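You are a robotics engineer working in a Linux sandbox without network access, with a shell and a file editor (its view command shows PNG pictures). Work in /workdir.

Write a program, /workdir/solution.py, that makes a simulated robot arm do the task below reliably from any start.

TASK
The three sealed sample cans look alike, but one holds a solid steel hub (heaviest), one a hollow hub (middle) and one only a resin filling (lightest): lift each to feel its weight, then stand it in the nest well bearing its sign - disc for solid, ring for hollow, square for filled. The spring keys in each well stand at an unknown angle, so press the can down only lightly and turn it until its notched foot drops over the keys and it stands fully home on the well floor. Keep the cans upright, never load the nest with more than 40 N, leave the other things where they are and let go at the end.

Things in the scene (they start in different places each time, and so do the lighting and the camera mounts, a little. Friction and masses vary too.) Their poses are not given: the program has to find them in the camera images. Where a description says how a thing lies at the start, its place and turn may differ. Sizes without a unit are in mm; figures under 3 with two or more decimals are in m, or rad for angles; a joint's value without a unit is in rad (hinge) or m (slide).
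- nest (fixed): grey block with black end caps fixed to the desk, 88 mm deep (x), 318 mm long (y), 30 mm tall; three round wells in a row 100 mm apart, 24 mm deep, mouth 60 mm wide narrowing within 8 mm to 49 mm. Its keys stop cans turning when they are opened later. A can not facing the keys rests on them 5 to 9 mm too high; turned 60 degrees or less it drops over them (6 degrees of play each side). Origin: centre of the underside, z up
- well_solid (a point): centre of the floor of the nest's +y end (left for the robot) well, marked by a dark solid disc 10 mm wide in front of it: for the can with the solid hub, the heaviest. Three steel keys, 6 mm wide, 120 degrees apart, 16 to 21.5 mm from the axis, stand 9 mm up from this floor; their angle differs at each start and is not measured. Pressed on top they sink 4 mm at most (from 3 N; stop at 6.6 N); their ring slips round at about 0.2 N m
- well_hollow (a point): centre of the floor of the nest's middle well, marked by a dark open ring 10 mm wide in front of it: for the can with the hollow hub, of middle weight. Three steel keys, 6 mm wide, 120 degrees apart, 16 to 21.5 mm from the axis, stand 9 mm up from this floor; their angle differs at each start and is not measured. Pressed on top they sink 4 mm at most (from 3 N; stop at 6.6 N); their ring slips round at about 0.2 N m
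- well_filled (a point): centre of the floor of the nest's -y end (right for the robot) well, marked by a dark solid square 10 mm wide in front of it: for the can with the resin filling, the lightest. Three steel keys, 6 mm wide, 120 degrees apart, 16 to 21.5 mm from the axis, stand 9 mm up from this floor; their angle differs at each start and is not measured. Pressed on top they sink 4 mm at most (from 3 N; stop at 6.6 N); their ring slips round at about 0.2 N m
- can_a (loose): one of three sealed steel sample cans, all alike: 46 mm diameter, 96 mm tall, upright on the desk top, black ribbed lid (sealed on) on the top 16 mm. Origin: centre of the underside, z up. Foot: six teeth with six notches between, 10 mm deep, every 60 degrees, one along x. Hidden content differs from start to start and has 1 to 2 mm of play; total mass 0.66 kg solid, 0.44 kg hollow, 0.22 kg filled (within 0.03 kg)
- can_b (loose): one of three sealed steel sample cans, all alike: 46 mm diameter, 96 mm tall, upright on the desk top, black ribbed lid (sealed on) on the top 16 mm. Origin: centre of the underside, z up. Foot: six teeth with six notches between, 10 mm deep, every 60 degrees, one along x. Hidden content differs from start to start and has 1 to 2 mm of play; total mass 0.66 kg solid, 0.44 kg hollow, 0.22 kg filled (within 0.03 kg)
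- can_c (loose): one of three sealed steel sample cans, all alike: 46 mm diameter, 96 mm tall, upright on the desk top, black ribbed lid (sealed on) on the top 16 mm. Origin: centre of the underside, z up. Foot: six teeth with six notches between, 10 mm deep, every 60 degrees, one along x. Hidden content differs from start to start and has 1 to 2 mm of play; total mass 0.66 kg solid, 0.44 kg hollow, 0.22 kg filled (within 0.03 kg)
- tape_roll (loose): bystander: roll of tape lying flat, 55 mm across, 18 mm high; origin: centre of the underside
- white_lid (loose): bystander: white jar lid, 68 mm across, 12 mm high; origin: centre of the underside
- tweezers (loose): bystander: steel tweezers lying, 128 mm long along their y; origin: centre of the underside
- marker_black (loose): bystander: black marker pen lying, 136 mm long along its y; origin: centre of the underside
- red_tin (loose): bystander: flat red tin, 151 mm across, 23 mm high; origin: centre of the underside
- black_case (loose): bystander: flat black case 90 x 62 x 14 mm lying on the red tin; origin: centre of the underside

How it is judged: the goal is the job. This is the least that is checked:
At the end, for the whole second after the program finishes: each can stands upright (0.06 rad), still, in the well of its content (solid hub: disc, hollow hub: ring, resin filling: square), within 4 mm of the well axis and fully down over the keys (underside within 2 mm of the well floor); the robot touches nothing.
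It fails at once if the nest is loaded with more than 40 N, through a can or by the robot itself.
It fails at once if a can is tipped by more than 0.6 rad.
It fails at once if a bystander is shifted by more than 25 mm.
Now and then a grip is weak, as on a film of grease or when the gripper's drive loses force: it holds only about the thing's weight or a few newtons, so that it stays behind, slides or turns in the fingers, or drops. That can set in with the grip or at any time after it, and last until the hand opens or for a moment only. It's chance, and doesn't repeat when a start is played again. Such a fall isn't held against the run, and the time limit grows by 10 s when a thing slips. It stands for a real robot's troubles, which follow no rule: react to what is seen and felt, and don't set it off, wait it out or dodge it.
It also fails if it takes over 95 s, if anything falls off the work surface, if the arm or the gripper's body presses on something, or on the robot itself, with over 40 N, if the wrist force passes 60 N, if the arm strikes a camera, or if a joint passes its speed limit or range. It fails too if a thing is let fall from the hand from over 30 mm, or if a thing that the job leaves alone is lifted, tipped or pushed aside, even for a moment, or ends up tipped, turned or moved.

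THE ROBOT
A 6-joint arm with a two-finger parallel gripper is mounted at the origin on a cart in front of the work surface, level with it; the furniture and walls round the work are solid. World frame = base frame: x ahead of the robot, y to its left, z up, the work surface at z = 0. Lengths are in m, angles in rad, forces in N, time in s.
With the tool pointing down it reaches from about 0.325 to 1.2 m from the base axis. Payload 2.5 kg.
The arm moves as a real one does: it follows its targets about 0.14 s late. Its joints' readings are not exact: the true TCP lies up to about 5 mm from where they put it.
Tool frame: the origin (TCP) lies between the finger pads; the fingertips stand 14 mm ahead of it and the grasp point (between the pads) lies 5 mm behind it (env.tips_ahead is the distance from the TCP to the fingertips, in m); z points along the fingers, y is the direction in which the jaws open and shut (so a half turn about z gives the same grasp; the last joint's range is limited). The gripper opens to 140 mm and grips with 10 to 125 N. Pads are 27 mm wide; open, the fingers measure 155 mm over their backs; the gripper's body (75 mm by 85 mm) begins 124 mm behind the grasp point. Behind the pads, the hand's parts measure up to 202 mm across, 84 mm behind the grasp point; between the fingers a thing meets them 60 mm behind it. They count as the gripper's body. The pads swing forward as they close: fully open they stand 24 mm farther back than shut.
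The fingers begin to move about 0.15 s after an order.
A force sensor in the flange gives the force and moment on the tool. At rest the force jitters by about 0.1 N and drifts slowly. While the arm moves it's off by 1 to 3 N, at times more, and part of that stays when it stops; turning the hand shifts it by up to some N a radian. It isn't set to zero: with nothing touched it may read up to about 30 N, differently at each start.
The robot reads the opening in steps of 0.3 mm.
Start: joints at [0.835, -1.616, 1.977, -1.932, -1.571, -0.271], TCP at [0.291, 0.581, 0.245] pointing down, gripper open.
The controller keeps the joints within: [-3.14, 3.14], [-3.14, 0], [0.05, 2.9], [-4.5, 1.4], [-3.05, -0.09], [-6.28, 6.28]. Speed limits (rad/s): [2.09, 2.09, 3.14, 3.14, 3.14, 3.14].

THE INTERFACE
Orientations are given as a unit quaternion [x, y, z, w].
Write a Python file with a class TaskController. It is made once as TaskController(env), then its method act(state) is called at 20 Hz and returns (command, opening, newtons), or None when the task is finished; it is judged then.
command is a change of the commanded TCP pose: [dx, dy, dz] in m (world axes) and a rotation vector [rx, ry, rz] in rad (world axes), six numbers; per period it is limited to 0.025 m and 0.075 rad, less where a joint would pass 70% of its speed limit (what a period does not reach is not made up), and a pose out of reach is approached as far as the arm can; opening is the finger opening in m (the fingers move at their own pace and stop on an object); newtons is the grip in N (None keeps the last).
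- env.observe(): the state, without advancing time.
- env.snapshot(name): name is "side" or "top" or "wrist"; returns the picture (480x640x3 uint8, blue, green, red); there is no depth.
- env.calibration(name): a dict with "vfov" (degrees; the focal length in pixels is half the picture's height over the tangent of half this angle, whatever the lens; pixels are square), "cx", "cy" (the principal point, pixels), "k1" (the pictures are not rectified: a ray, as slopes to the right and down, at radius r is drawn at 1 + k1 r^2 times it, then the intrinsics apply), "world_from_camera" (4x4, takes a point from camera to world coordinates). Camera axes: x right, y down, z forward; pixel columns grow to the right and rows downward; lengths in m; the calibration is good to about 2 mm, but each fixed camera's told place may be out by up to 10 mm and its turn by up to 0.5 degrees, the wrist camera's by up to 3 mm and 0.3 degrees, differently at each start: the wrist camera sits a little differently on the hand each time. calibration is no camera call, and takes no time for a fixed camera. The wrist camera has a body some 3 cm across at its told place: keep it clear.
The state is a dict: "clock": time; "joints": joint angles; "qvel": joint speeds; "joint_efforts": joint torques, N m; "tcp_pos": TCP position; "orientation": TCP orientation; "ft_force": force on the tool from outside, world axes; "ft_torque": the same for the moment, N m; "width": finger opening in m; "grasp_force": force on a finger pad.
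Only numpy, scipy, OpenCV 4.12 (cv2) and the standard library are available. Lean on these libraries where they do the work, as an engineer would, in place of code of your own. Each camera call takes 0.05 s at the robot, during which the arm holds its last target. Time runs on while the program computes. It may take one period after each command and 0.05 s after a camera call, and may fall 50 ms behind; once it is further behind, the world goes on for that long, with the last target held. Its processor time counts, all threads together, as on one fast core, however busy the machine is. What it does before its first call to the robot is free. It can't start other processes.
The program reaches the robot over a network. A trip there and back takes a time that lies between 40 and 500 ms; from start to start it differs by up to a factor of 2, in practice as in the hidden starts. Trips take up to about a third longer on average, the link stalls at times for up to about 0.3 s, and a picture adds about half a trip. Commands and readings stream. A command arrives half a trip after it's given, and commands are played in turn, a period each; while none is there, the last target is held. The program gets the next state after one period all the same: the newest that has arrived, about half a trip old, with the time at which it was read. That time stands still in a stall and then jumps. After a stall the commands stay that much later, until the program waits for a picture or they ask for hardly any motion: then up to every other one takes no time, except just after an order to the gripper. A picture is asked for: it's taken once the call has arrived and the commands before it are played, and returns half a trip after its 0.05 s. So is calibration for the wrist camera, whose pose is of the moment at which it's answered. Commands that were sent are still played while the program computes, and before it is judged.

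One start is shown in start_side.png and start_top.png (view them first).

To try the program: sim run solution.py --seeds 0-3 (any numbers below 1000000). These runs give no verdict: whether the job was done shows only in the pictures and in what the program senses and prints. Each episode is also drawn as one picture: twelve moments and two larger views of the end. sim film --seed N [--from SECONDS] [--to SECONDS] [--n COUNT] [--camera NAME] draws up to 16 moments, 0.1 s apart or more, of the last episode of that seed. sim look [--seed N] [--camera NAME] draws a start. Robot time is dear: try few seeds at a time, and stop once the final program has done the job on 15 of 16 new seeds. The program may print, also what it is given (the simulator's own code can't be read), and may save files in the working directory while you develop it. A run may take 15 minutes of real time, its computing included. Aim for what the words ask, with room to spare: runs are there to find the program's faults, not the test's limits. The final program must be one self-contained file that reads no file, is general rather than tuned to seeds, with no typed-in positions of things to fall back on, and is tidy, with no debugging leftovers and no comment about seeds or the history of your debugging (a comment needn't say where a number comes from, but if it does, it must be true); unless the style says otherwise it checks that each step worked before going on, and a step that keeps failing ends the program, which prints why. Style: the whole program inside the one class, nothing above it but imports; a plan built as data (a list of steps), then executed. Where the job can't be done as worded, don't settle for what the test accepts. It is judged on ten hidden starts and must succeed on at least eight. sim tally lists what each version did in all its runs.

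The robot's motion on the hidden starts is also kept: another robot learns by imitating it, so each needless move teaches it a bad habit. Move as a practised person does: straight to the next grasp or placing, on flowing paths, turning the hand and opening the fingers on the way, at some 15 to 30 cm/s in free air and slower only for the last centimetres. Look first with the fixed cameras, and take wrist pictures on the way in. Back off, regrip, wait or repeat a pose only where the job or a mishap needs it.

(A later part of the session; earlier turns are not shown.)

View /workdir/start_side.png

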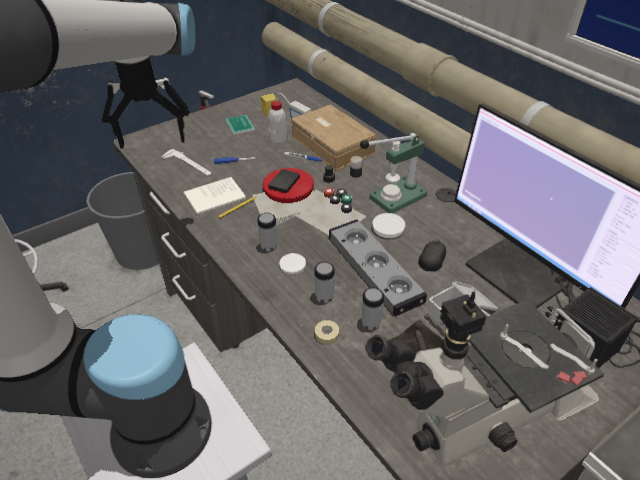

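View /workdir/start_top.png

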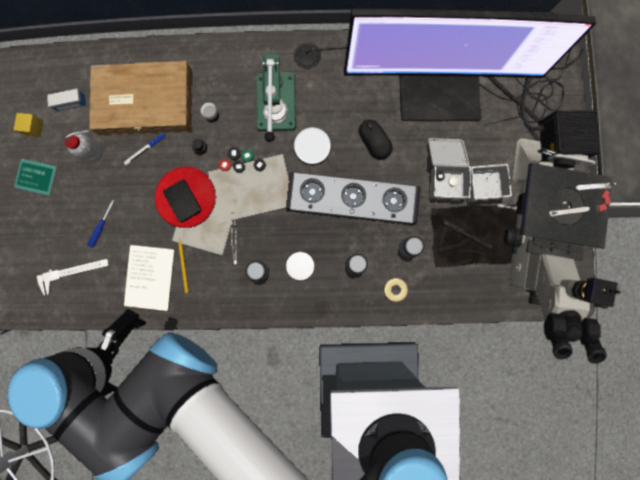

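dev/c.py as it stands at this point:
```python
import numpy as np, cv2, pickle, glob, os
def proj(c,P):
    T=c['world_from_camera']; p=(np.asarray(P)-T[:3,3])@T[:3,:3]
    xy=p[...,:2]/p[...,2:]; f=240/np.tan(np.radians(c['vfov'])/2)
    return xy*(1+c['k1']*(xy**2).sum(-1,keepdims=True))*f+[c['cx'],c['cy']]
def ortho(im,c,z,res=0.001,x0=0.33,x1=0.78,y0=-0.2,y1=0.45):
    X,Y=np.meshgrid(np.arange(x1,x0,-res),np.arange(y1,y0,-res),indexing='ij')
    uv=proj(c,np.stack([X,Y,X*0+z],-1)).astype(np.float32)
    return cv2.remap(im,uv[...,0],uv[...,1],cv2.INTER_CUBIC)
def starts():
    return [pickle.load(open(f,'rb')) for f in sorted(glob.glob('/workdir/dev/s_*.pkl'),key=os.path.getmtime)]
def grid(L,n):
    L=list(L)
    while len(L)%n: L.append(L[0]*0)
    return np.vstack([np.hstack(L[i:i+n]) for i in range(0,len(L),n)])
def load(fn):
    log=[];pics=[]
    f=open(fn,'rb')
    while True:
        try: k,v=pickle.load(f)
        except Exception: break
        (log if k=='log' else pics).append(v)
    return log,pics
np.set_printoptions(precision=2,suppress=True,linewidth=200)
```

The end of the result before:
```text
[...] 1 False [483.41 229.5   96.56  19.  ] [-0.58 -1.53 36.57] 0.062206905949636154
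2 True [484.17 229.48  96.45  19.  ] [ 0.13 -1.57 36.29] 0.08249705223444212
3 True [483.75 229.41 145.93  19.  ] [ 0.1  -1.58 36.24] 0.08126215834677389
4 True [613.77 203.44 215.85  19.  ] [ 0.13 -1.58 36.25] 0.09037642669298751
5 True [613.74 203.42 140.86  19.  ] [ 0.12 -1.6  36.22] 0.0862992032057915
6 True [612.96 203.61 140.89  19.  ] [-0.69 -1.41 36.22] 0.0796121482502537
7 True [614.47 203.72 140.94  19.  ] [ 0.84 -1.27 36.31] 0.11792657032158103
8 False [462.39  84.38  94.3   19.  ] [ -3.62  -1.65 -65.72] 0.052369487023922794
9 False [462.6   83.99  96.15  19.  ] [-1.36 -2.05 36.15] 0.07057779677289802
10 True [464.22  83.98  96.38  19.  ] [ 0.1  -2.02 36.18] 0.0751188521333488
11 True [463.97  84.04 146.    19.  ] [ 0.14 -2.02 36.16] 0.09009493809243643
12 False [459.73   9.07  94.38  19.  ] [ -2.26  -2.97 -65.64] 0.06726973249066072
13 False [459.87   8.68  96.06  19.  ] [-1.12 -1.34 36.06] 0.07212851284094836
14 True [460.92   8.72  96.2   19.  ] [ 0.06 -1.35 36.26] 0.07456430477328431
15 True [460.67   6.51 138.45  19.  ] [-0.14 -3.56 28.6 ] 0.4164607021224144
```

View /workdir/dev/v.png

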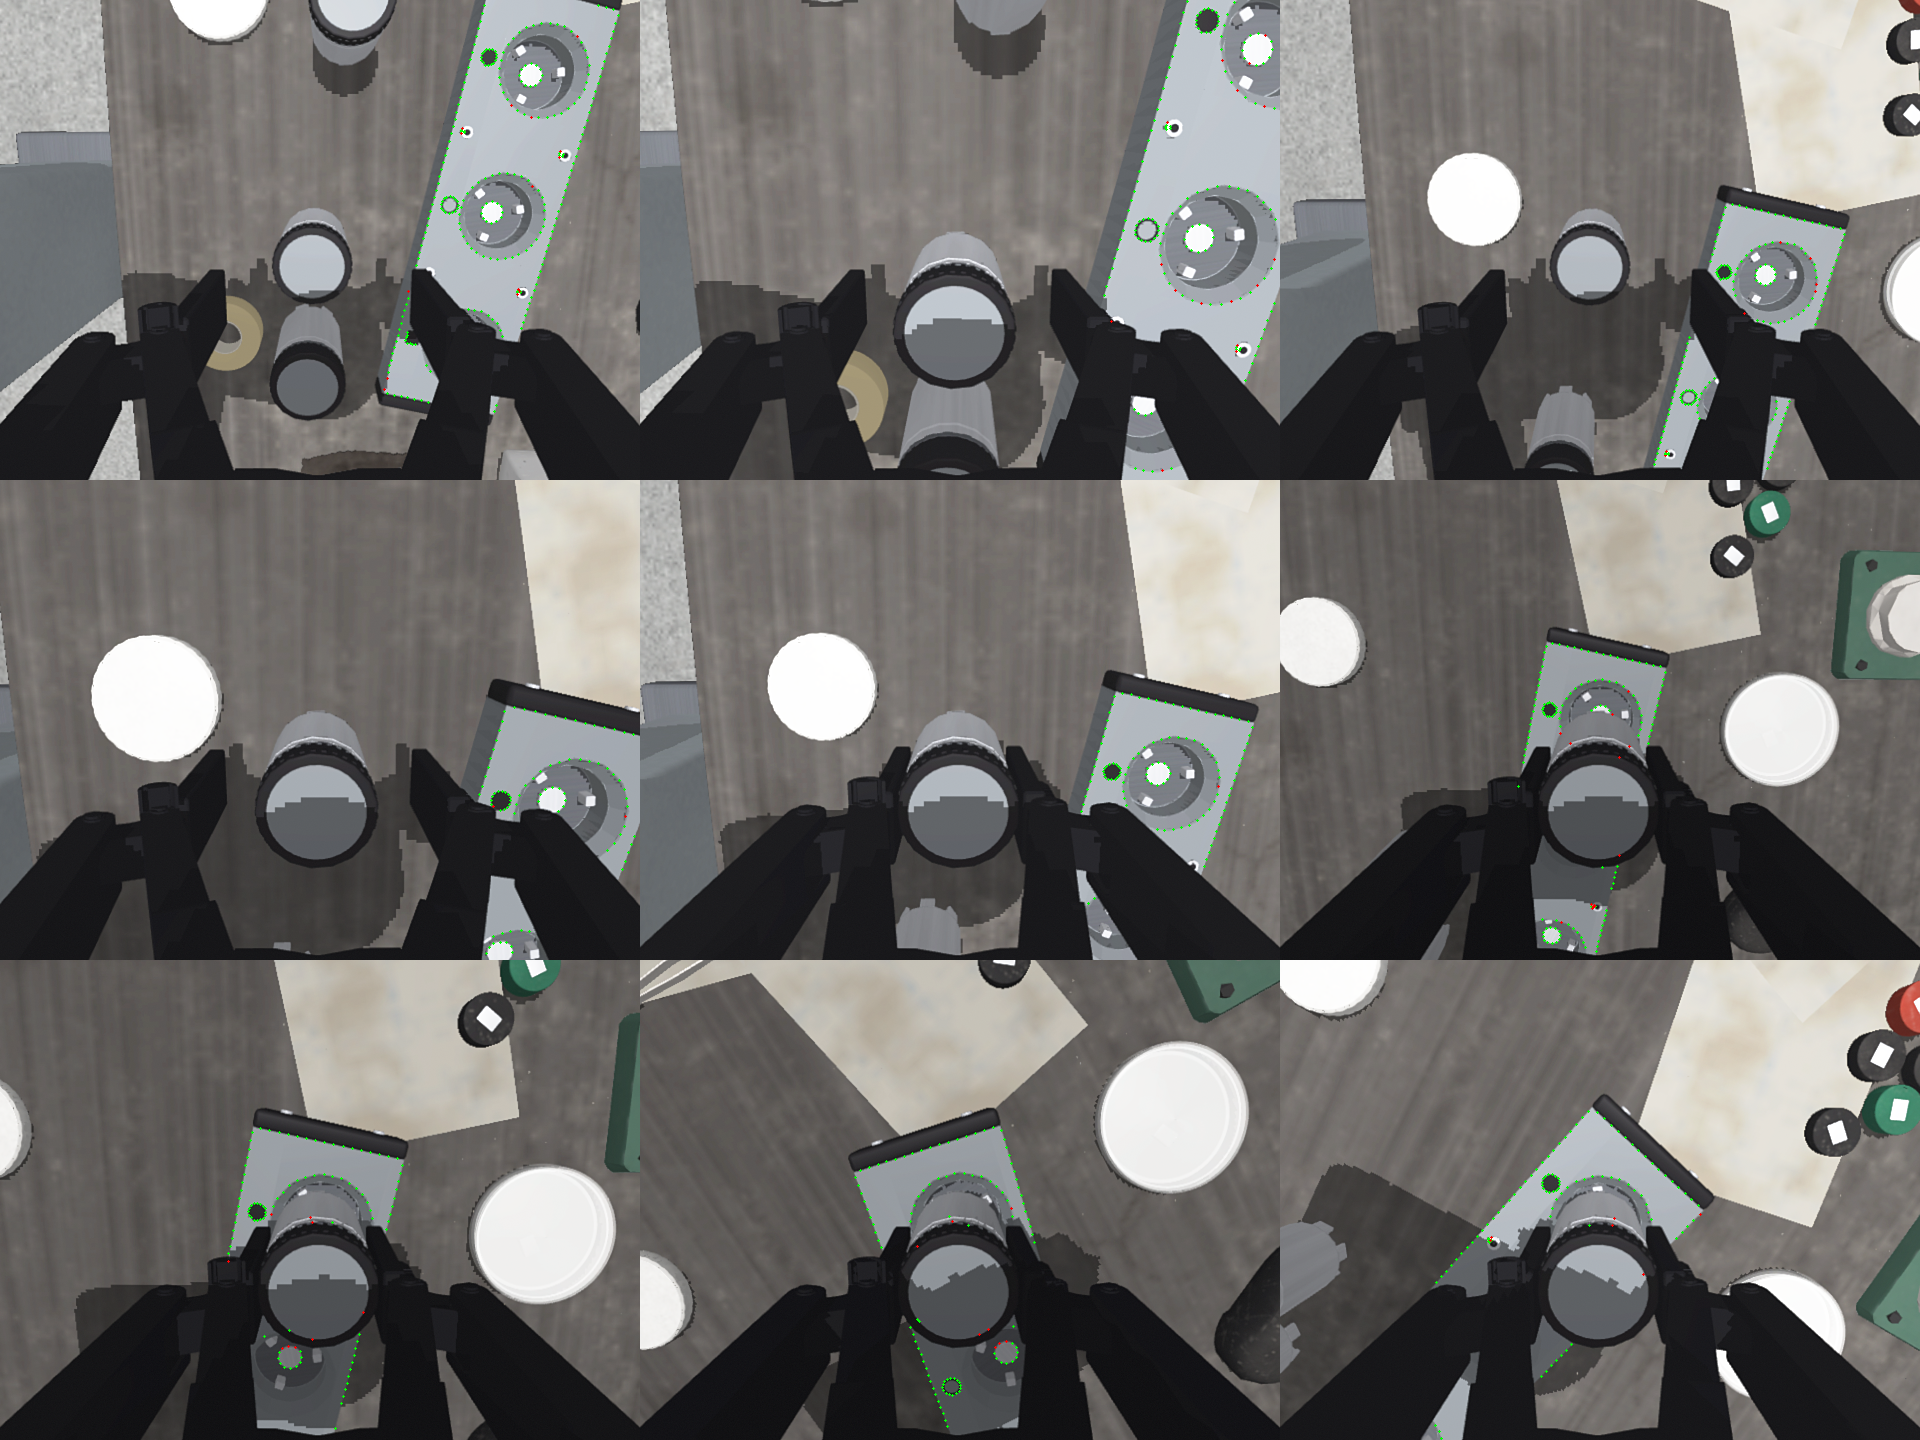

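```bash
cd /workdir; cat > solution.py <<'E'
import itertools
from collections import deque
from types import SimpleNamespace

import cv2
import numpy as np
from scipy.ndimage import maximum_filter
from scipy.optimize import least_squares
from scipy.spatial.transform import Rotation


class TaskController:
    """Weighs three cans and seats each over the keys of the well for its content.

    The fixed cameras give the rough layout, from which the plan, a list of
    (step, can) pairs, is built. Each step is a generator that yields one command
    a period and raises Mishap if it did not work; `recover` then looks at the
    can and puts the steps that are still needed at the head of the plan.
    The hand always points down, so its pose is a position and a yaw.
    """

    PERIOD = 0.05
    FOREARM = 0.57155
    SEARCHED = (0.28, 0.82, -0.26, 0.56)    # part of the desk searched: x range, y range

    CAN_HEIGHT = 0.096
    CAN_RADIUS = 0.023
    LID_DISC_RADIUS = 0.01855               # the grey disc within the lid's black rim
    NEST_TOP = 0.030
    WELL_FLOOR = 0.006
    WELL_X = 0.006                          # the row of wells lies behind the nest's centre
    WELL_Y = {"solid": 0.1, "hollow": 0.0, "filled": -0.1}
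    WEIGHTS = {"solid": 6.47, "hollow": 4.32, "filled": 2.16}

    LOOK_HEIGHT = 0.150                     # TCP above the desk
    GRIP_HEIGHT = 0.050
    CARRY_HEIGHT = 0.045                    # can's foot above the desk
    VAULT_HEIGHT = 0.125
    PRESS_HEIGHT = 0.007                    # can's foot above the well floor: keys half sunk
    HOME_HEIGHT = 0.0006
    ENTRY_YAW = np.radians(110)             # hand relative to the nest: the well's sign is in view
    TURN_RANGE = np.radians(70)
    TURN_SPEED = 0.55

    WIDE_OPENING = 0.076
    LOOSE_OPENING = 0.062
    GRIP_FORCE = 40.0
    MAX_MISHAPS = 6

    FETCH = ("reach", "descend", "grip", "weigh")
    SEAT = ("press", "turn", "lower", "release")
    DELIVER = ("carry", "aim") + SEAT

    class Mishap(Exception):
        """A step did not work; another try may."""

    class Failure(Exception):
        """The job cannot go on."""

    # ------------------------------------------------------------------ the plan

    def __init__(self, env):
        self.env = env
        self.state = env.observe()
        self.recent = deque(maxlen=6)
        self.target = np.array(self.state["tcp_pos"], float)
        self.yaw = self.measured_yaw()
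        self.opening = self.state["width"]
        self.newtons = self.GRIP_FORCE
        self.holding = False
        self.nest_edges = self.nest_model()
        self.lid_edges = self.circle_edges((0, 0, 0), self.LID_DISC_RADIUS, -1, 48)
        self.script = self.run()

    def act(self, state):
        if not self.recent or state["clock"] > self.recent[-1]["clock"]:
            self.recent.append(state)
        self.state = state
        command = next(self.script, None)
        return None if command is None else (command, self.opening, self.newtons)

    def run(self):
        try:
            self.survey()
            self.plan = [(step, can) for can in self.best_order()
                         for step in self.FETCH + self.DELIVER]
            self.plan.append(("withdraw", self.plan[-1][1]))
            yield from self.execute()
            print("Done: all three cans stand home in their wells.")
        except self.Failure as reason:
            print(f"Stopped: {reason}")

    def execute(self):
        while self.plan:
            step, can = self.plan.pop(0)
            try:
                yield from getattr(self, step)(can)
            except self.Mishap as reason:
                print(f"{self.state['clock']:.1f} s, can {can.number}, {step}: {reason}")
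                can.mishaps += 1
                if can.mishaps > self.MAX_MISHAPS:
                    raise self.Failure(f"can {can.number} keeps failing, last at {step}: {reason}")
                self.replan(can, ("recover",))

    def replan(self, can, steps):
        """Replaces what is left to do for this can."""
        rest = [(step, other) for step, other in self.plan
                if other is not can or step == "withdraw"]
        self.plan = [(step, can) for step in steps] + rest

    def survey(self):
        """Finds cans and nest, calibrates the wrist camera and tares the joint torques."""
        views, empty_hand = {}, []
        for name in ("top", "side", "wrist"):
            views[name] = self.view(self.env.snapshot(name), self.env.calibration(name))
            self.state = self.env.observe()
            empty_hand.append(self.state)
        self.tare = self.forearm_load(empty_hand)
        self.calibrate_wrist(views["wrist"])
        self.cans = [SimpleNamespace(number=i + 1, foot=foot, content=None, located=False,
                                     mishaps=0, desk=None)
                     for i, foot in enumerate(self.spot_cans(views["top"], views["side"]))]
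        self.nest = self.spot_nest(views["top"])
        self.nest_located = False

    def best_order(self):
        """The order of cans with the least travel, averaged over their possible contents."""
        wells = [self.well(content) for content in self.WELL_Y]
        ahead = {}
        for can in self.cans:
            others = [other for other in self.cans if other is not can]
            for count in range(3):
                for waiting in itertools.combinations(others, count):
                    costs = [self.route(can.foot, well, self.entry_yaw(), self.entry_yaw(),
                                        [other.foot for other in waiting], 5)[1] for well in wells]
                    ahead[can.number, frozenset(o.number for o in waiting)] = np.mean(costs)

        def travel(order):
            carries = sum(ahead[can.number, frozenset(o.number for o in order[i + 1:])]
                          for i, can in enumerate(order))
            return carries + 0.5 * np.linalg.norm(order[0].foot[:2] - self.target[:2])

        return min(itertools.permutations(self.cans), key=travel)

    # ------------------------------------------------------------------ the steps

    def reach(self, can):
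        """Flies to a point above the can and takes a close look at it."""
        above = can.foot + (0, 0, self.LOOK_HEIGHT)
        corners = [above]
        if self.target[2] < above[2] - 0.005:
            corners.insert(0, np.r_[self.target[:2], above[2] + 0.015])
        yield from self.glide(self.rounded(corners, 0.035), self.free_yaw(can), 0.28,
                              opening=self.WIDE_OPENING)
        yield from self.settle(0.002)
        view = self.wrist_view()
        lid = self.find_lid(view, can.foot + (0, 0, self.CAN_HEIGHT), 0.026, (-0.005, 0, 0.005))
        if lid is None:
            raise self.Mishap("the can is not where it was seen")
        shift = lid - (0, 0, self.CAN_HEIGHT) - can.foot
        if not can.located:
            # The top camera's error is much the same for everything it saw.
            for other in self.cans:
                if other is not can and not other.located:
                    other.foot = other.foot + shift
            if not self.nest_located:
                self.nest[:3] += shift
                self.nest_located = self.find_nest(view)
        can.foot, can.located = can.foot + shift, True

    def descend(self, can):
        goal = can.foot + (0, 0, self.GRIP_HEIGHT)
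        corner = np.r_[goal[:2], max(goal[2], self.target[2] - 0.03)]
        yield from self.glide(self.rounded([corner, goal], 0.02), speed=0.2)

    def grip(self, can):
        """Closes the fingers and notes how the can sits between them."""
        yield from self.settle(0.003)
        self.opening, self.newtons = 0.0, self.GRIP_FORCE
        yield from self.wait_for(lambda: self.state["grasp_force"] > 2 and self.width_steady(), 2.0)
        self.holding = True
        self.check_grip()
        self.see_in_hand(can, self.wrist_view(), can.foot)
        if can.desk is None:
            can.desk = can.foot[2]

    def weigh(self, can):
        """Lifts the can and, the first time, tells its content from the joint torques."""
        yield from self.move_can(can, np.r_[can.foot[:2], can.desk + self.CARRY_HEIGHT], 0.15)
        yield from self.settle()
        yield from self.pause(0.25)
        weight = self.forearm_load(list(self.recent)[-4:]) - self.tare
        if self.see_in_hand(can, self.wrist_view()) > 0.002:
            raise self.Mishap("the can slid in the fingers")
        if can.content is None:
            taken = {other.content for other in self.cans}
            content = min(self.WEIGHTS, key=lambda c: abs(self.WEIGHTS[c] - weight))
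            if content in taken or abs(self.WEIGHTS[content] - weight) > 0.8:
                raise self.Mishap(f"a weight of {weight:.2f} N fits no free well")
            can.content = content
            print(f"Can {can.number} weighs {weight / 9.81:.3f} kg: {content}")

    def carry(self, can):
        """Takes the can low round the other cans, or over them if there is no gap."""
        goal = np.r_[self.well(can.content)[:2], can.desk + self.CARRY_HEIGHT]
        yaw = self.entry_yaw()
        start = self.held_foot()
        feet, _ = self.route(start, goal, self.yaw, yaw, self.other_feet(can), 13)
        if feet is None:
            top = can.desk + self.VAULT_HEIGHT + 0.02
            path = self.rounded([np.r_[self.target[:2], top - self.in_hand[2]],
                                 self.tcp_for(np.r_[goal[:2], top], yaw),
                                 self.tcp_for(goal, yaw)], 0.03)
        else:
            path = feet + np.linspace(self.target - start, self.tcp_for(goal, yaw) - goal, len(feet))
        yield from self.glide(path, yaw, 0.2)

    def aim(self, can):
        """Measures the well and the held can in one picture."""
        yield from self.settle()
        view = self.wrist_view()
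        if self.see_in_hand(can, view) > 0.002:
            raise self.Mishap("the can slid in the fingers")
        if not self.find_nest(view):
            raise self.Mishap("the well is not seen")
        self.nest_located = True
        self.unloaded = self.tool_wrench(list(self.recent)[-3:])

    def press(self, can):
        """Lowers the can into the well until the keys, if they are in the way, are half sunk."""
        well = self.well(can.content)
        if self.height(can) > self.NEST_TOP - self.WELL_FLOOR + 0.004:
            start = self.held_foot()
            mouth = np.r_[well[:2], can.desk + self.NEST_TOP + 0.003]
            steps = int(max(start[2] - mouth[2], 2 * np.linalg.norm((mouth - start)[:2])) / 0.0018) + 1
            for part in np.arange(1, steps + 1) / steps:
                blend = np.r_[[np.sin(part * np.pi / 2)] * 2, part]
                yield from self.step_to(self.tcp_for(start + blend * (mouth - start), self.yaw))
        yield from self.sink(can, self.PRESS_HEIGHT, 0.025)
        yield from self.settle(0.001)

    def turn(self, can):
        """Turns the can about its axis until the keys spring up into its notches."""
        start = self.yaw
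        pressed = self.contact(3).press
        if pressed < 2.2:
            return
        rate = 0.0
        while True:
            contact = self.contact(2)
            if contact.press < 0.45 * pressed:
                break
            if start - self.yaw >= self.TURN_RANGE and self.at_rest(0.001):
                raise self.Mishap("the can does not drop over the keys")
            rate = min(rate + 0.15, self.TURN_SPEED)
            yield from self.step_in_well(0.0, max(self.yaw - rate * self.PERIOD, start - self.TURN_RANGE))
        # Ends within the keys' play, clear of the notch's side.
        clear = min(self.measured_yaw() - 0.03, self.yaw + 0.09)
        for yaw in np.linspace(self.yaw, clear, 4)[1:]:
            yield from self.step_in_well(0.0, yaw)

    def lower(self, can):
        yield from self.sink(can, self.HOME_HEIGHT, 0.012)
        yield from self.settle(0.0008)

    def release(self, can):
        """Lets go and checks that the can stands home."""
        yield from self.let_go()
        lid = self.find_lid(self.wrist_view(), self.held_foot() + (0, 0, self.CAN_HEIGHT))
        if lid is None:
            raise self.Mishap("the can is not seen in its well")
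        can.foot = lid - (0, 0, self.CAN_HEIGHT)
        if not self.is_home(can):
            raise self.Mishap("the can does not stand home")

    def withdraw(self, can):
        yield from self.glide(self.rounded([can.foot + (0, 0, self.LOOK_HEIGHT)]), speed=0.2)
        yield from self.settle(0.003)

    def recover(self, can):
        """Stops, finds out what has become of the can, and plans the rest from there."""
        held, self.holding = self.holding, False
        yield from self.halt()
        if not held and can.desk is None:
            raise self.Failure("lost")
        expected = (self.held_foot() if held and hasattr(self, "in_hand") else can.foot) + (0, 0, self.CAN_HEIGHT)
        lid = self.find_lid(self.wrist_view(), expected, 0.024, np.arange(-0.05, 0.011, 0.005))
        if lid is None:
            raise self.Failure("lost")
        can.foot = lid - (0, 0, self.CAN_HEIGHT)
        self.in_hand = self.spin(-self.yaw) @ (can.foot - self.target)
        desk = self.nest[2] if can.desk is None else can.desk
        print("rec", (can.foot - (0, 0, desk)).round(4), self.in_hand.round(4), self.state["grasp_force"], self.state["width"])
        in_well = can.content is not None and np.linalg.norm((can.foot - self.well(can.content))[:2]) < 0.007
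        firm = held and self.state["grasp_force"] > 0.6 * self.newtons
        if in_well and can.foot[2] - desk < self.NEST_TOP:
            yield from self.let_go()
            self.replan(can, ("regrip_in_well",) + self.SEAT)
            return
        if can.foot[2] - desk > 0.003 and can.content is None:
            yield from self.move_can(can, np.r_[can.foot[:2], desk + 0.001], 0.06)
            yield from self.settle(0.001)
            can.foot[2] = desk
        elif can.foot[2] - desk > 0.003:
            self.holding = firm
            yield from self.move_can(can, np.r_[can.foot[:2], desk + self.CARRY_HEIGHT], 0.1)
            self.replan(can, self.DELIVER)
            return
        yield from self.let_go()
        self.replan(can, self.FETCH[1:] + self.DELIVER)

    def regrip_in_well(self, can):
        lid = self.find_lid(self.wrist_view(), can.foot + (0, 0, self.CAN_HEIGHT), 0.008, (-0.01, -0.005, 0, 0.005))
        if lid is None:
            raise self.Mishap("the can is not seen in its well")
        can.foot = lid - (0, 0, self.CAN_HEIGHT)
        if self.is_home(can):
            self.replan(can, ())
            return
        goal = np.r_[self.well(can.content)[:2], can.foot[2] + self.GRIP_HEIGHT]
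        yield from self.glide(self.rounded([goal]), self.entry_yaw(), 0.1)
        yield from self.settle()
        self.unloaded = self.tool_wrench(list(self.recent)[-2:])
        self.unloaded[2] += self.WEIGHTS[can.content]
        yield from self.grip(can)

    # ------------------------------------------------------------------ geometry

    @staticmethod
    def spin(yaw):
        return Rotation.from_rotvec((0, 0, yaw)).as_matrix()

    def measured_yaw(self):
        x_axis = Rotation.from_quat(self.state["orientation"]).as_matrix()[:, 0]
        return (np.arctan2(x_axis[1], x_axis[0]) + np.pi / 2) % (2 * np.pi) - np.pi / 2

    def tool_pose(self):
        pose = np.eye(4)
        pose[:3, :3] = Rotation.from_quat(self.state["orientation"]).as_matrix()
        pose[:3, 3] = self.state["tcp_pos"]
        return pose

    def well(self, content):
        local = (self.WELL_X, self.WELL_Y[content], self.WELL_FLOOR)
        return self.nest[:3] + self.spin(self.nest[3]) @ local

    def entry_yaw(self):
        return self.nest[3] + self.ENTRY_YAW

    def held_foot(self):
        """Where the held can's foot is once the arm has reached its target."""
        return self.target + self.spin(self.yaw) @ self.in_hand

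    def tcp_for(self, foot, yaw):
        return foot - self.spin(yaw) @ self.in_hand

    def height(self, can):
        """Of the held can's foot above the well floor."""
        return self.held_foot()[2] - can.desk - self.WELL_FLOOR

    def is_home(self, can):
        off_axis = np.linalg.norm((can.foot - self.well(can.content))[:2])
        return off_axis < 0.004 and abs(can.foot[2] - can.desk - self.WELL_FLOOR) < 0.002

    def other_feet(self, can):
        return [other.foot for other in self.cans if other is not can]

    def clearance(self, points, yaws, opening, feet):
        """The gap between the hand at these poses and the nearest standing can."""
        jaws = np.stack([np.sin(yaws), -np.cos(yaws)], -1)
        half = opening / 2 + 0.002
        gap = np.full(np.broadcast_shapes(points.shape[:-1], np.shape(yaws)), 1.0)
        for foot in feet:
            offset = foot[:2] - points[..., :2]
            along = np.clip((offset * jaws).sum(-1, keepdims=True), -half, half)
            gap = np.minimum(gap, np.linalg.norm(offset - along * jaws, axis=-1) - 2 * self.CAN_RADIUS)
        return gap

    def free_yaw(self, can):
        """The yaw nearest to the entry yaw at which the open fingers clear the other cans."""
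        turns = np.radians(np.arange(-90, 51, 5))
        gap = self.clearance(can.foot, self.entry_yaw() + turns, self.WIDE_OPENING, self.other_feet(can))
        return self.entry_yaw() + turns[np.argmax(np.minimum(gap, 0.02) - 0.002 * np.abs(turns))]

    def route(self, start, goal, yaw_from, yaw_to, feet, choices):
        """The best of a family of curves that keep clear of the cans, and its cost.

        The curve is None if they all come too close.
        """
        t = np.linspace(0, 1, 40)[:, None]
        chord = goal - start
        across = np.array([-chord[1], chord[0], 0]) / max(np.linalg.norm(chord[:2]), 1e-6)
        bulges = np.linspace(-1, 1, choices)
        bulges = 0.2 * bulges * np.abs(bulges) ** 0.5
        first, second = (b.reshape(-1, 1, 1) for b in np.meshgrid(bulges, bulges))
        curves = start + t * chord + 3 * t * (1 - t) * ((1 - t) * first + t * second) * across
        yaws = yaw_from + t[:, 0] * (yaw_to - yaw_from)
        gap = self.clearance(curves, yaws, 2 * self.CAN_RADIUS, feet)
        behind_nest = ((curves - self.nest[:3]) @ self.spin(self.nest[3]))[..., 0].max(1) > 0.04
        sideways = np.abs(curves[..., 1] - self.nest[1]).max(1) > max(0.22, abs(start[1] - self.nest[1]) + 0.01)
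        cost = np.linalg.norm(np.diff(curves, axis=1), axis=2).sum(1)
        cost += 20 * np.maximum(0.03 - gap, 0).mean(1)
        cost[(gap.min(1) < 0.012) | behind_nest | sideways] = np.inf
        best = np.argmin(cost)
        if np.isinf(cost[best]):
            return None, np.linalg.norm(chord) + 0.4
        return curves[best], cost[best]

    # ------------------------------------------------------------------ motion

    def rounded(self, corners, radius=0.0):
        """A path from the present target through the corners, which are rounded off."""
        corners = [self.target] + list(corners)
        t = np.linspace(0, 1, 12)[:, None]
        path = [corners[0][None]]
        for before, corner, after in zip(corners, corners[1:], corners[2:]):
            ends = [corner + (p - corner) * min(0.5, radius / max(np.linalg.norm(p - corner), 1e-9))
                    for p in (before, after)]
            path.append((1 - t) ** 2 * ends[0] + 2 * t * (1 - t) * corner + t ** 2 * ends[1])
        return np.vstack(path + [corners[-1]])

    def glide(self, path, yaw=None, speed=0.2, opening=None):
        """Follows the path with smooth ramps, turning the hand and the fingers on the way."""
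        yaw_from, yaw_to = self.yaw, self.yaw if yaw is None else yaw
        arc = np.r_[0, np.cumsum(np.linalg.norm(np.diff(path, axis=0), axis=1) + 1e-9)]
        ramp = np.clip(np.sqrt(arc[-1] / 0.5), 0.1, 0.45)
        cruise = max(arc[-1] / speed, abs(yaw_to - yaw_from) / 0.9, 0.7 * ramp)
        pace = np.convolve(np.ones(int(np.ceil(cruise / self.PERIOD))),
                           np.hanning(int(ramp / self.PERIOD) + 2)[1:-1])
        reference = self.tool_wrench([self.state])
        for part in np.cumsum(pace) / pace.sum():
            point = np.array([np.interp(part * arc[-1], arc, axis) for axis in path.T])
            # Close to where it starts, the hand may still be round a can.
            if opening is not None and part * arc[-1] >= min(0.08, 0.9 * arc[-1]):
                self.opening = opening
            if np.linalg.norm((self.tool_wrench([self.state]) - reference)[:3]) > 18:
                raise self.Mishap("the hand has run into something")
            yield from self.step_to(point, yaw_from + part * (yaw_to - yaw_from))

    def move_can(self, can, foot, speed):
        yield from self.glide(self.rounded([self.tcp_for(foot, self.yaw)]), speed=speed)

    def step_to(self, point, yaw=None):
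        """One period's command."""
        if self.holding:
            self.check_grip()
        yaw = self.yaw if yaw is None else yaw
        command = np.r_[point - self.target, 0, 0, yaw - self.yaw]
        self.target, self.yaw = np.array(point), yaw
        yield command

    def step_in_well(self, rise, yaw):
        """One period's command that gives way to the well's wall and keeps the press light."""
        contact = self.contact(1)
        if contact.press > 12 or np.linalg.norm(contact.side) > 15:
            raise self.Mishap("the can jams")
        foot = self.held_foot() + (0, 0, rise)
        if np.linalg.norm(contact.side) > 2.5:
            foot[:2] += 0.0001 * contact.side / np.linalg.norm(contact.side)
        yield from self.step_to(self.tcp_for(foot, yaw), yaw)

    def sink(self, can, height, speed):
        """Takes the foot to this height above the well floor, slowing towards it."""
        while abs(left := height - self.height(can)) > 1e-6:
            stride = min(speed, 0.003 + 4 * abs(left)) * self.PERIOD
            yield from self.step_in_well(np.clip(left, -stride, stride), self.yaw)

    def halt(self):
        """Takes back the motion that the arm has not made yet."""
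        for point in np.linspace(self.target, self.state["tcp_pos"], 5)[1:]:
            yield from self.step_to(point)
        yield from self.settle(0.001)

    def let_go(self):
        self.holding = False
        self.opening = self.LOOSE_OPENING
        yield from self.wait_for(lambda: self.state["width"] > self.LOOSE_OPENING - 0.004, 2.0)

    def pause(self, seconds):
        for _ in range(round(seconds / self.PERIOD)):
            yield from self.step_to(self.target)

    def wait_for(self, condition, seconds):
        for _ in range(round(seconds / self.PERIOD)):
            if condition():
                return
            yield from self.step_to(self.target)

    def at_rest(self, tolerance):
        """Whether the arm has arrived, but for its sag, and hardly moves any more."""
        if len(self.recent) < 2:
            return False
        before, now = self.recent[-2], self.recent[-1]
        speed = np.linalg.norm(now["tcp_pos"] - before["tcp_pos"]) / (now["clock"] - before["clock"])
        return (np.linalg.norm(now["tcp_pos"] - self.target) < tolerance + 0.0005
                and speed < 10 * tolerance and abs(self.measured_yaw() - self.yaw) < 0.01)

    def settle(self, tolerance=0.0002):
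        yield from self.wait_for(lambda: self.at_rest(tolerance), 1.5)

    # ------------------------------------------------------------------ touch

    def forearm_load(self, states):
        """The downward force that the forearm carries at rest: the arm's own share and the can."""
        return np.mean([(s["joint_efforts"][3] - s["joint_efforts"][2])
                        / (self.FOREARM * np.cos(s["joints"][1] + s["joints"][2])) for s in states])

    @staticmethod
    def tool_wrench(states):
        """Mean force and moment in tool axes, in which the sensor's offset is nearly constant."""
        return np.mean([Rotation.from_quat(s["orientation"]).inv()
                        .apply([s["ft_force"], s["ft_torque"]]).ravel() for s in states], axis=0)

    def contact(self, count):
        """The well's push on the can: upward, and sideways as told by the steadier moment."""
        wrench = self.tool_wrench(list(self.recent)[-count:]) - self.unloaded
        moment = self.tool_pose()[:3, :3] @ wrench[3:]
        return SimpleNamespace(press=-wrench[2], side=np.array([-moment[1], moment[0]]) / 0.28)

    def width_steady(self):
        return abs(self.recent[-1]["width"] - self.recent[-2]["width"]) < 0.001

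    def check_grip(self):
        if self.state["width"] < 0.04:
            raise self.Mishap("the fingers are empty")
        if self.state["grasp_force"] < 0.6 * self.newtons:
            raise self.Mishap("the grip is weak")

    # ------------------------------------------------------------------ sight

    @staticmethod
    def view(picture, calibration):
        return SimpleNamespace(
            grey=cv2.cvtColor(picture, cv2.COLOR_BGR2GRAY).astype(np.float32),
            focal=picture.shape[0] / 2 / np.tan(np.radians(calibration["vfov"]) / 2),
            centre=np.array([calibration["cx"], calibration["cy"]]), k1=calibration["k1"],
            pose=np.array(calibration["world_from_camera"]), calibration=calibration)

    def wrist_view(self):
        view = self.view(self.env.snapshot("wrist"), self.wrist_lens)
        self.state = self.env.observe()
        view.pose = self.tool_pose() @ self.wrist_mount
        return view

    @staticmethod
    def project(view, points):
        local = (points - view.pose[:3, 3]) @ view.pose[:3, :3]
        slopes = local[..., :2] / local[..., 2:]
        return view.centre + view.focal * slopes * (1 + view.k1 * (slopes ** 2).sum(-1, keepdims=True))

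    @staticmethod
    def sample(view, pixels):
        return cv2.remap(view.grey, pixels.astype(np.float32), None, cv2.INTER_LINEAR, borderValue=np.nan)

    # An edge model is an array of samples, each a point, the direction towards
    # the brighter side, and the direction along the edge.

    @staticmethod
    def line_edges(start, end, bright, count):
        along = np.subtract(end, start) / np.linalg.norm(np.subtract(end, start))
        return np.array([(point, bright, along) for point in np.linspace(start, end, count)])

    @staticmethod
    def circle_edges(centre, radius, outward, count):
        return np.array([(centre + radius * np.array([np.cos(a), np.sin(a), 0]),
                          (outward * np.cos(a), outward * np.sin(a), 0), (-np.sin(a), np.cos(a), 0))
                         for a in np.arange(count) * 2 * np.pi / count])

    def polygon_edges(self, centre, apothem, sides, half_side, count):
        """Of a dark regular polygon with a side facing x."""
        return np.vstack([self.line_edges(point - half_side * along, point + half_side * along, out, count)
                          for point, out, along in self.circle_edges(centre, apothem, 1, sides)])

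    def nest_model(self):
        """The top face's outline, the wells' mouths and centre bosses, and the signs."""
        top, sign_x, parts = self.NEST_TOP, -0.0325, []
        for side in (-1, 1):
            x, y = side * 0.0441, side * 0.1481
            parts.append(self.line_edges((x, -0.145, top), (x, 0.145, top), (-side, 0, 0), 50))
            parts.append(self.line_edges((-0.04, y, top), (0.04, y, top), (0, -side, 0), 16))
        for y in self.WELL_Y.values():
            parts.append(self.polygon_edges((self.WELL_X, y, top), 0.03, 12, 0.005, 3))
            parts.append(self.circle_edges((self.WELL_X, y, 0.0085), 0.0079, -1, 12))
        parts.append(self.circle_edges((sign_x, self.WELL_Y["solid"], top), 0.0051, 1, 16))
        parts.append(self.circle_edges((sign_x, self.WELL_Y["hollow"], top), 0.0058, 1, 16))
        parts.append(self.polygon_edges((sign_x, self.WELL_Y["filled"], top), 0.0051, 4, 0.003, 4))
        return np.vstack(parts)

    def finger_model(self):
        """The outline of the fully open fingertips as the wrist camera sees it, in tool axes."""
        near, far, tip, inner, outer, parts = 0.0137, -0.0123, -0.0123, 0.070, 0.0765, []
        for side in (-1, 1):
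            y, back = side * inner, side * outer
            parts += [
                self.line_edges((far + 0.002, y, tip), (near - 0.002, y, tip), (0, -side, 0), 12),
                self.line_edges((near, y + side * 0.0015, tip), (near, back - side * 0.0015, tip), (1, 0, 0), 5),
                self.line_edges((near, back, tip - 0.004), (near, back, tip - 0.03), (1, 0, 0), 12),
                self.line_edges((far, y, tip - 0.004), (far, y, tip - 0.03), (-1, 0, 0), 12)]
        return np.vstack(parts)

    def placed(self, edges, pose):
        """The model shifted by pose[:3] and turned by the yaw pose[3], if there is one."""
        edges = edges @ self.spin(pose[3]).T if len(pose) > 3 else edges.copy()
        edges[:, 0] += pose[:3]
        return edges

    def best_shift(self, view, edges, span, step, rises=(0.0,)):
        """The shift, out of a grid, at which the picture's contrast best suits the model."""
        line = np.arange(-span, span + step / 2, step)
        shifts = np.stack(np.meshgrid(line, line, rises), -1).reshape(-1, 1, 3)
        bright, dark = (self.sample(view, self.project(view, shifts + edges[:, 0] + side * step * edges[:, 1]))
                        for side in (0.8, -0.8))
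        return shifts[np.argmax(np.nansum(np.tanh(8 * np.log((bright + 15) / (dark + 15))), axis=1)), 0]

    def trace(self, view, edges, reach):
        """The picture's edge next to each sample: pixel, normal, and whether one was found."""
        points, bright, along = edges.transpose(1, 0, 2)
        pixels = self.project(view, points)
        normals = (self.project(view, points + 1e-4 * along) - pixels)[:, ::-1] * (1, -1)
        facing = (normals * (self.project(view, points + 1e-4 * bright) - pixels)).sum(1)
        normals *= (np.sign(facing) / np.linalg.norm(normals, axis=1))[:, None]
        offsets = np.arange(-reach - 1, reach + 1.01, 0.5)
        profiles = self.sample(view, pixels[:, None] + offsets[:, None] * normals[:, None])
        slopes = np.nan_to_num(profiles[:, 2:] - profiles[:, :-2])
        peak = slopes[:, 1:-1].argmax(1) + 1
        left, middle, right = (slopes[np.arange(len(edges)), peak + k] for k in (-1, 0, 1))
        offset = offsets[peak + 1] + 0.25 * (left - right) / np.minimum(left - 2 * middle + right, -1e-6)
        found = np.isfinite(profiles).all(1) & (middle > 3) & (middle >= np.maximum(left, right))
        return pixels + offset[:, None] * normals, normals, found

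    def fit(self, view, model, guess, spread, reaches):
        """Fits model(parameters) to the picture; gives the parameters and which samples agree."""
        scaled = np.zeros(len(guess))
        for reach in reaches:
            pixels, normals, found = self.trace(view, model(guess + scaled * spread), reach)

            def misses(x):
                points = model(guess + x * spread)[:, 0]
                return ((self.project(view, points) - pixels) * normals).sum(1)

            scaled = least_squares(lambda x: np.r_[misses(x)[found], 0.3 * x], scaled,
                                   loss="cauchy", f_scale=reach / 5, ftol=1e-3, max_nfev=8).x
        return guess + scaled * spread, found & (np.abs(misses(scaled)) < 0.8)

    def calibrate_wrist(self, view):
        """Corrects the wrist camera's told place on the hand by where it sees the fingers."""
        self.wrist_lens = view.calibration
        view.pose = np.linalg.inv(self.tool_pose()) @ view.pose
        fingers = self.finger_model()
        error, agree = self.fit(view, lambda pose: self.placed(fingers, pose), np.zeros(4),
                                np.array([0.002, 0.002, 0.002, 0.003]), (10, 4, 2))
        correction = np.eye(4)
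        if agree.mean() > 0.5:
            correction[:3, :3], correction[:3, 3] = self.spin(error[3]), error[:3]
        self.wrist_mount = np.linalg.inv(correction) @ view.pose

    def desk_map(self, view, height, step):
        """Log brightness on a level plane, with x along the rows and y along the columns."""
        x_min, x_max, y_min, y_max = self.SEARCHED
        grid = np.stack(np.meshgrid(np.arange(x_min, x_max, step), np.arange(y_min, y_max, step),
                                    [height], indexing="ij"), -1)[:, :, 0]
        return np.log(np.nan_to_num(self.sample(view, self.project(view, grid))) + 15), grid

    def spot_cans(self, top, side):
        """The feet of the three best bright discs in dark rims that both fixed cameras see."""
        step, scores = 0.002, []
        for view in (top, side):
            level, grid = self.desk_map(view, self.CAN_HEIGHT, step)
            disc, rim = (np.array([cv2.warpAffine(level, np.c_[np.eye(2), point[:2] / step], level.shape[::-1],
                                                  borderMode=cv2.BORDER_REPLICATE)
                                   for point in self.circle_edges((0, 0, 0), radius, 1, 12)[:, 0]])
                         for radius in (0.014, 0.021))
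            scores.append(np.sort(disc - rim, axis=0)[:4].mean(0) - 0.5 * np.abs(disc - level).mean(0))
        score = np.minimum(scores[0], 3 * maximum_filter(scores[1], 27))
        feet = []
        for _ in range(3):
            best = np.unravel_index(score.argmax(), score.shape)
            if score[best] < 0.1:
                raise self.Failure(f"only {len(feet)} cans are seen")
            feet.append(np.r_[grid[best][:2], 0.0])
            score[np.linalg.norm(grid - grid[best], axis=-1) < 0.04] = 0
        return feet

    def spot_nest(self, top):
        """The nest's pose (x, y, z, yaw) from the top picture."""
        step, matches = 0.003, []
        level, grid = self.desk_map(top, self.NEST_TOP, step)
        patch = step * np.stack(np.meshgrid(np.arange(-30, 31), np.arange(-60, 61), [0], indexing="ij"), -1)[:, :, 0]
        for yaw in np.arange(-0.5, 0.51, 0.04):
            x, y, _ = (patch @ self.spin(yaw)).transpose(2, 0, 1)
            template = (np.abs(x) < 0.044) * np.select([np.abs(y) < 0.149, np.abs(y) < 0.159], [1.0, -1.0])
            from_well = np.min([np.hypot(x - self.WELL_X, y - well_y) for well_y in self.WELL_Y.values()], axis=0)
            template = np.select([from_well < 0.008, from_well < 0.03], [1.5, 0.0], template)
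            match = cv2.matchTemplate(level, template.astype(np.float32), cv2.TM_CCOEFF_NORMED)
            _, quality, _, (column, row) = cv2.minMaxLoc(match)
            matches.append((quality, *grid[row + 30, column + 60, :2], 0.0, yaw))
        quality, *guess = max(matches)
        if quality < 0.35:
            raise self.Failure("the nest is not seen")
        return self.fit(top, lambda pose: self.placed(self.nest_edges, pose), np.array(guess),
                        np.array([0.004, 0.004, 1e-5, 0.03]), (2, 1.5))[0]

    def find_nest(self, view):
        """Refines the nest's pose if the wrist picture shows enough of it."""
        guess = self.nest.copy()
        guess[:3] += self.best_shift(view, self.placed(self.nest_edges, guess), 0.009, 0.0015)
        pose, agree = self.fit(view, lambda pose: self.placed(self.nest_edges, pose), guess,
                               np.array([0.002, 0.002, 0.001, 0.01]), (4, 2, 2))
        across, lengthwise = (self.nest_edges[agree, 1, :2] ** 2).sum(0)
        print("nest", agree.sum(), round(across), round(lengthwise), ((pose - self.nest) * 1e3).round(1))
        if across < 20 or lengthwise < 9:
            return False
        self.nest = pose
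        return True

    def find_lid(self, view, expected, span=0.008, rises=(-0.005, 0.0, 0.005)):
        """The centre of the lid's top near the expected point, or None."""
        guess = expected + self.best_shift(view, self.placed(self.lid_edges[::2], expected), span, 0.002, rises)
        lid, agree = self.fit(view, lambda centre: self.placed(self.lid_edges, centre), guess,
                              np.array([0.004, 0.004, 0.02]), (6, 2, 2))
        return lid if agree.mean() > 0.65 else None

    def see_in_hand(self, can, view, expected=None):
        """Measures the can's place in the hand; gives how far it is from where it should be."""
        expected = self.held_foot() if expected is None else expected
        lid = self.find_lid(view, expected + (0, 0, self.CAN_HEIGHT))
        if lid is None:
            raise self.Mishap("the can is not seen in the hand")
        can.foot = lid - (0, 0, self.CAN_HEIGHT)
        self.in_hand = self.spin(-self.yaw) @ (can.foot - self.target)
        return np.linalg.norm(can.foot - expected)
E
cat > dev/wrap.txt <<'E'

import pickle, time, os
_Base = TaskController
class _Env:
    def __init__(s, env, f): s.e=env; s.f=f
    def __getattr__(s,k): return getattr(s.e,k)
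    def snapshot(s,n):
        im=s.e.snapshot(n); pickle.dump(('pic',(n,im,s.e.observe(),s.e.calibration(n) if n!='wrist' else getattr(s.c,'wrist_lens',None),getattr(s.c,'wrist_mount',None),s.c.cur)),s.f); s.f.flush(); return im
class TaskController(_Base):
    def __init__(s, env):
        st=env.observe(); name='/workdir/dev/logs/%d_%d.pkl'%(int(abs(st['ft_force'][0])*1000),int(time.time())%100000)
        print('log',name)
        s.f=open(name,'wb'); e=_Env(env,s.f); e.c=s; s.cur='survey'
        for n in set(_Base.FETCH+_Base.DELIVER+('recover','withdraw')): s.hook(n)
        super().__init__(e)
    def hook(s,n):
        g=getattr(s,n)
        def w(can):
            s.cur=n; s.can=can; yield from g(can)
        setattr(s,n,w)
    def act(s,st):
        r=super().act(st)
        try: h=s.height(s.can); c=s.contact(1); c=(c.press,*c.side)
        except Exception: h=0; c=(0,0,0)
        pickle.dump(('log',(s.cur,s.target.copy(),s.yaw,s.opening,st,h,c)),s.f); s.f.flush()
        return r
E
mkdir -p dev/logs; cat > dev/go.sh <<'E'
cd /workdir; cat solution.py dev/wrap.txt > dev/logged.py; sim run dev/logged.py --seeds $1
E
cat > dev/show.py <<'E'
import sys
from c import *
from scipy.spatial.transform import Rotation as R
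log,pics=load(sys.argv[1]);a,b=float(sys.argv[2]),float(sys.argv[3]);k=int(sys.argv[4]) if len(sys.argv)>4 else 1
np.set_printoptions(precision=1)
for i,(t,p,y,o,s,h,c) in enumerate(log):
    if a<=s['clock']<=b and i%k==0:
        m=R.from_quat(s['orientation']).as_matrix()
        print('%-7s %.2f'%(t,s['clock']),p*1e3,(s['tcp_pos']-p)*1e3,'y %.1f %.1f'%(np.degrees(y),np.degrees(np.arctan2(m[1,0],m[0,0]))),'h %.1f'%(h*1e3),np.array(c),'Fz %.1f Mz %.2f'%(s['ft_force'][2],s['ft_torque'][2]),'w %.1f g %.1f'%(s['width']*1e3,s['grasp_force']))
P=[p[1] for p in pics if a<=p[2]['clock']<=b][:12]
if P: cv2.imwrite('/workdir/dev/v.png',grid(P,min(3,len(P))))
E
cd dev; cat > t0.py <<'E'
import sys,time;sys.path.insert(0,'/workdir')
from c import *
from solution import TaskController as T
np.set_printoptions(precision=3)
class E:
    def __init__(s,d):s.d=d
    def observe(s):return s.d['st']
    def snapshot(s,n):return s.d[n]
    def calibration(s,n):return s.d[n+'c']
for d in starts():
    c=T(E(d));t=time.process_time();c.survey();t1=time.process_time();o=c.best_order()
    print([k.foot[:2] for k in o],c.nest,c.wrist_mount[:3,3]*1e3,'%.2f %.2f %.2f'%(c.tare,t1-t,time.process_time()-t1))
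E
python3 t0.py
```

```text
[array([0.408, 0.296]), array([0.412, 0.05 ]), array([0.474, 0.004])] [ 0.569  0.185 -0.     0.197] [  68.732    4.164 -211.195] 75.27 0.16 0.01
[array([0.488, 0.232]), array([0.466, 0.086]), array([0.462, 0.012])] [ 0.592  0.106  0.    -0.219] [  69.132    1.498 -210.71 ] 75.29 0.13 0.01
[array([0.46 , 0.352]), array([0.492, 0.124]), array([ 0.468, -0.034])] [0.607 0.147 0.    0.039] [  67.426    2.024 -210.18 ] 75.40 0.14 0.01
[array([0.514, 0.324]), array([0.47, 0.12]), array([ 0.462, -0.044])] [ 0.623  0.106  0.    -0.182] [  69.594    1.087 -212.106] 75.30 0.14 0.01
[array([0.4  , 0.404]), array([0.46 , 0.182]), array([0.446, 0.006])] [ 0.606  0.102 -0.    -0.192] [  66.803    2.187 -213.749] 75.35 0.13 0.01
[array([0.382, 0.386]), array([0.392, 0.174]), array([ 0.422, -0.026])] [ 0.584  0.132 -0.    -0.1  ] [  65.294    0.98  -212.562] 75.46 0.14 0.01
[array([0.42, 0.36]), array([ 0.47 , -0.056]), array([0.432, 0.098])] [ 0.616  0.148  0.    -0.05 ] [  67.786    1.263 -209.198] 75.40 0.14 0.01
[array([0.486, 0.328]), array([0.524, 0.13 ]), array([ 0.502, -0.018])] [ 0.624  0.114  0.    -0.116] [  67.781    2.835 -210.699] 75.54 0.14 0.01
[array([0.378, 0.322]), array([0.412, 0.104]), array([ 0.448, -0.074])] [0.577 0.202 0.    0.126] [  68.297    2.503 -210.86 ] 75.60 0.14 0.01
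[array([0.518, 0.298]), array([0.446, 0.078]), array([ 0.438, -0.068])] [0.648 0.115 0.    0.119] [  67.27     0.571 -210.892] 75.25 0.14 0.01
[array([0.444, 0.316]), array([ 0.452, -0.038]), array([0.428, 0.174])] [ 0.576  0.139 -0.    -0.157] [  69.064    4.034 -213.273] 75.47 0.14 0.01
[array([0.45 , 0.304]), array([0.448, 0.174]), array([ 0.464, -0.026])] [ 0.599  0.098 -0.    -0.205] [  69.804    0.643 -212.524] 75.59 0.14 0.01
```

```bash
cd /workdir; sh dev/go.sh 0-1
```

```text
seed 0: ran (39.41 s, 0.13 s of it while the program computed)
  peaks (forces smoothed over 0.04 s; joint_speed as a share of its limit): {'wrist_N': 11.94, 'joint_speed': 0.29}
  printed:
    log /workdir/dev/logs/3048_23763.pkl
    nest 132 85 47 [-0.3  0.6 -0.5 -0.6]
    Can 2 weighs 0.425 kg: hollow
    nest 182 120 62 [1.6 0.4 0.5 0.7]
    14.3 s, can 1, weigh: the grip is weak
    rec [4.624e-01 8.650e-02 2.000e-04] [-0.0005 -0.0002 -0.0507] 12.216536700725555 0.045645000000000005
    15.7 s, can 1, weigh: the grip is weak
    rec [4.626e-01 8.640e-02 2.000e-04] [-0.0001 -0.0002 -0.0501] 7.3508170992136 0.045645000000000005
    Can 1 weighs 0.190 kg: filled
    nest 122 86 36 [ 0.8 -0.4 -0.2  0.4]
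    Can 3 weighs 0.616 kg: solid
    nest 94 57 37 [-1.7  0.8  0.6 -0.6]
    Done: all three cans stand home in their wells.
seed 1: ran (42.64 s, 0.13 s of it while the program computed)
  peaks (forces smoothed over 0.04 s; joint_speed as a share of its limit): {'wrist_N': 13.95, 'joint_speed': 0.43}
  printed:
    log /workdir/dev/logs/668_23763.pkl
    nest 41 22 19 [-3.   8.   0.5 -7.7]
    5.6 s, can 2, weigh: the can slid in the fingers
    rec [0.4149 0.2861 0.0417] [-0.0002  0.0001 -0.0533] 43.25153234764002 0.044625000000000005
    Can 2 weighs 0.424 kg: hollow
    nest 184 108 76 [ 3.7 -9.6 -0.2  2.4]
    Can 1 weighs 0.203 kg: filled
    nest 119 82 37 [ 0.8  0.  -0.   0.8]
    Can 3 weighs 0.656 kg: solid
    nest 95 58 37 [-1.6 -0.  -0.2 -0.8]
    Done: all three cans stand home in their wells.
seed 0 drawn, picture: /workdir/pics/film_17_0.png
seed 1 drawn, picture: /workdir/pics/film_17_1.png
2 run
```

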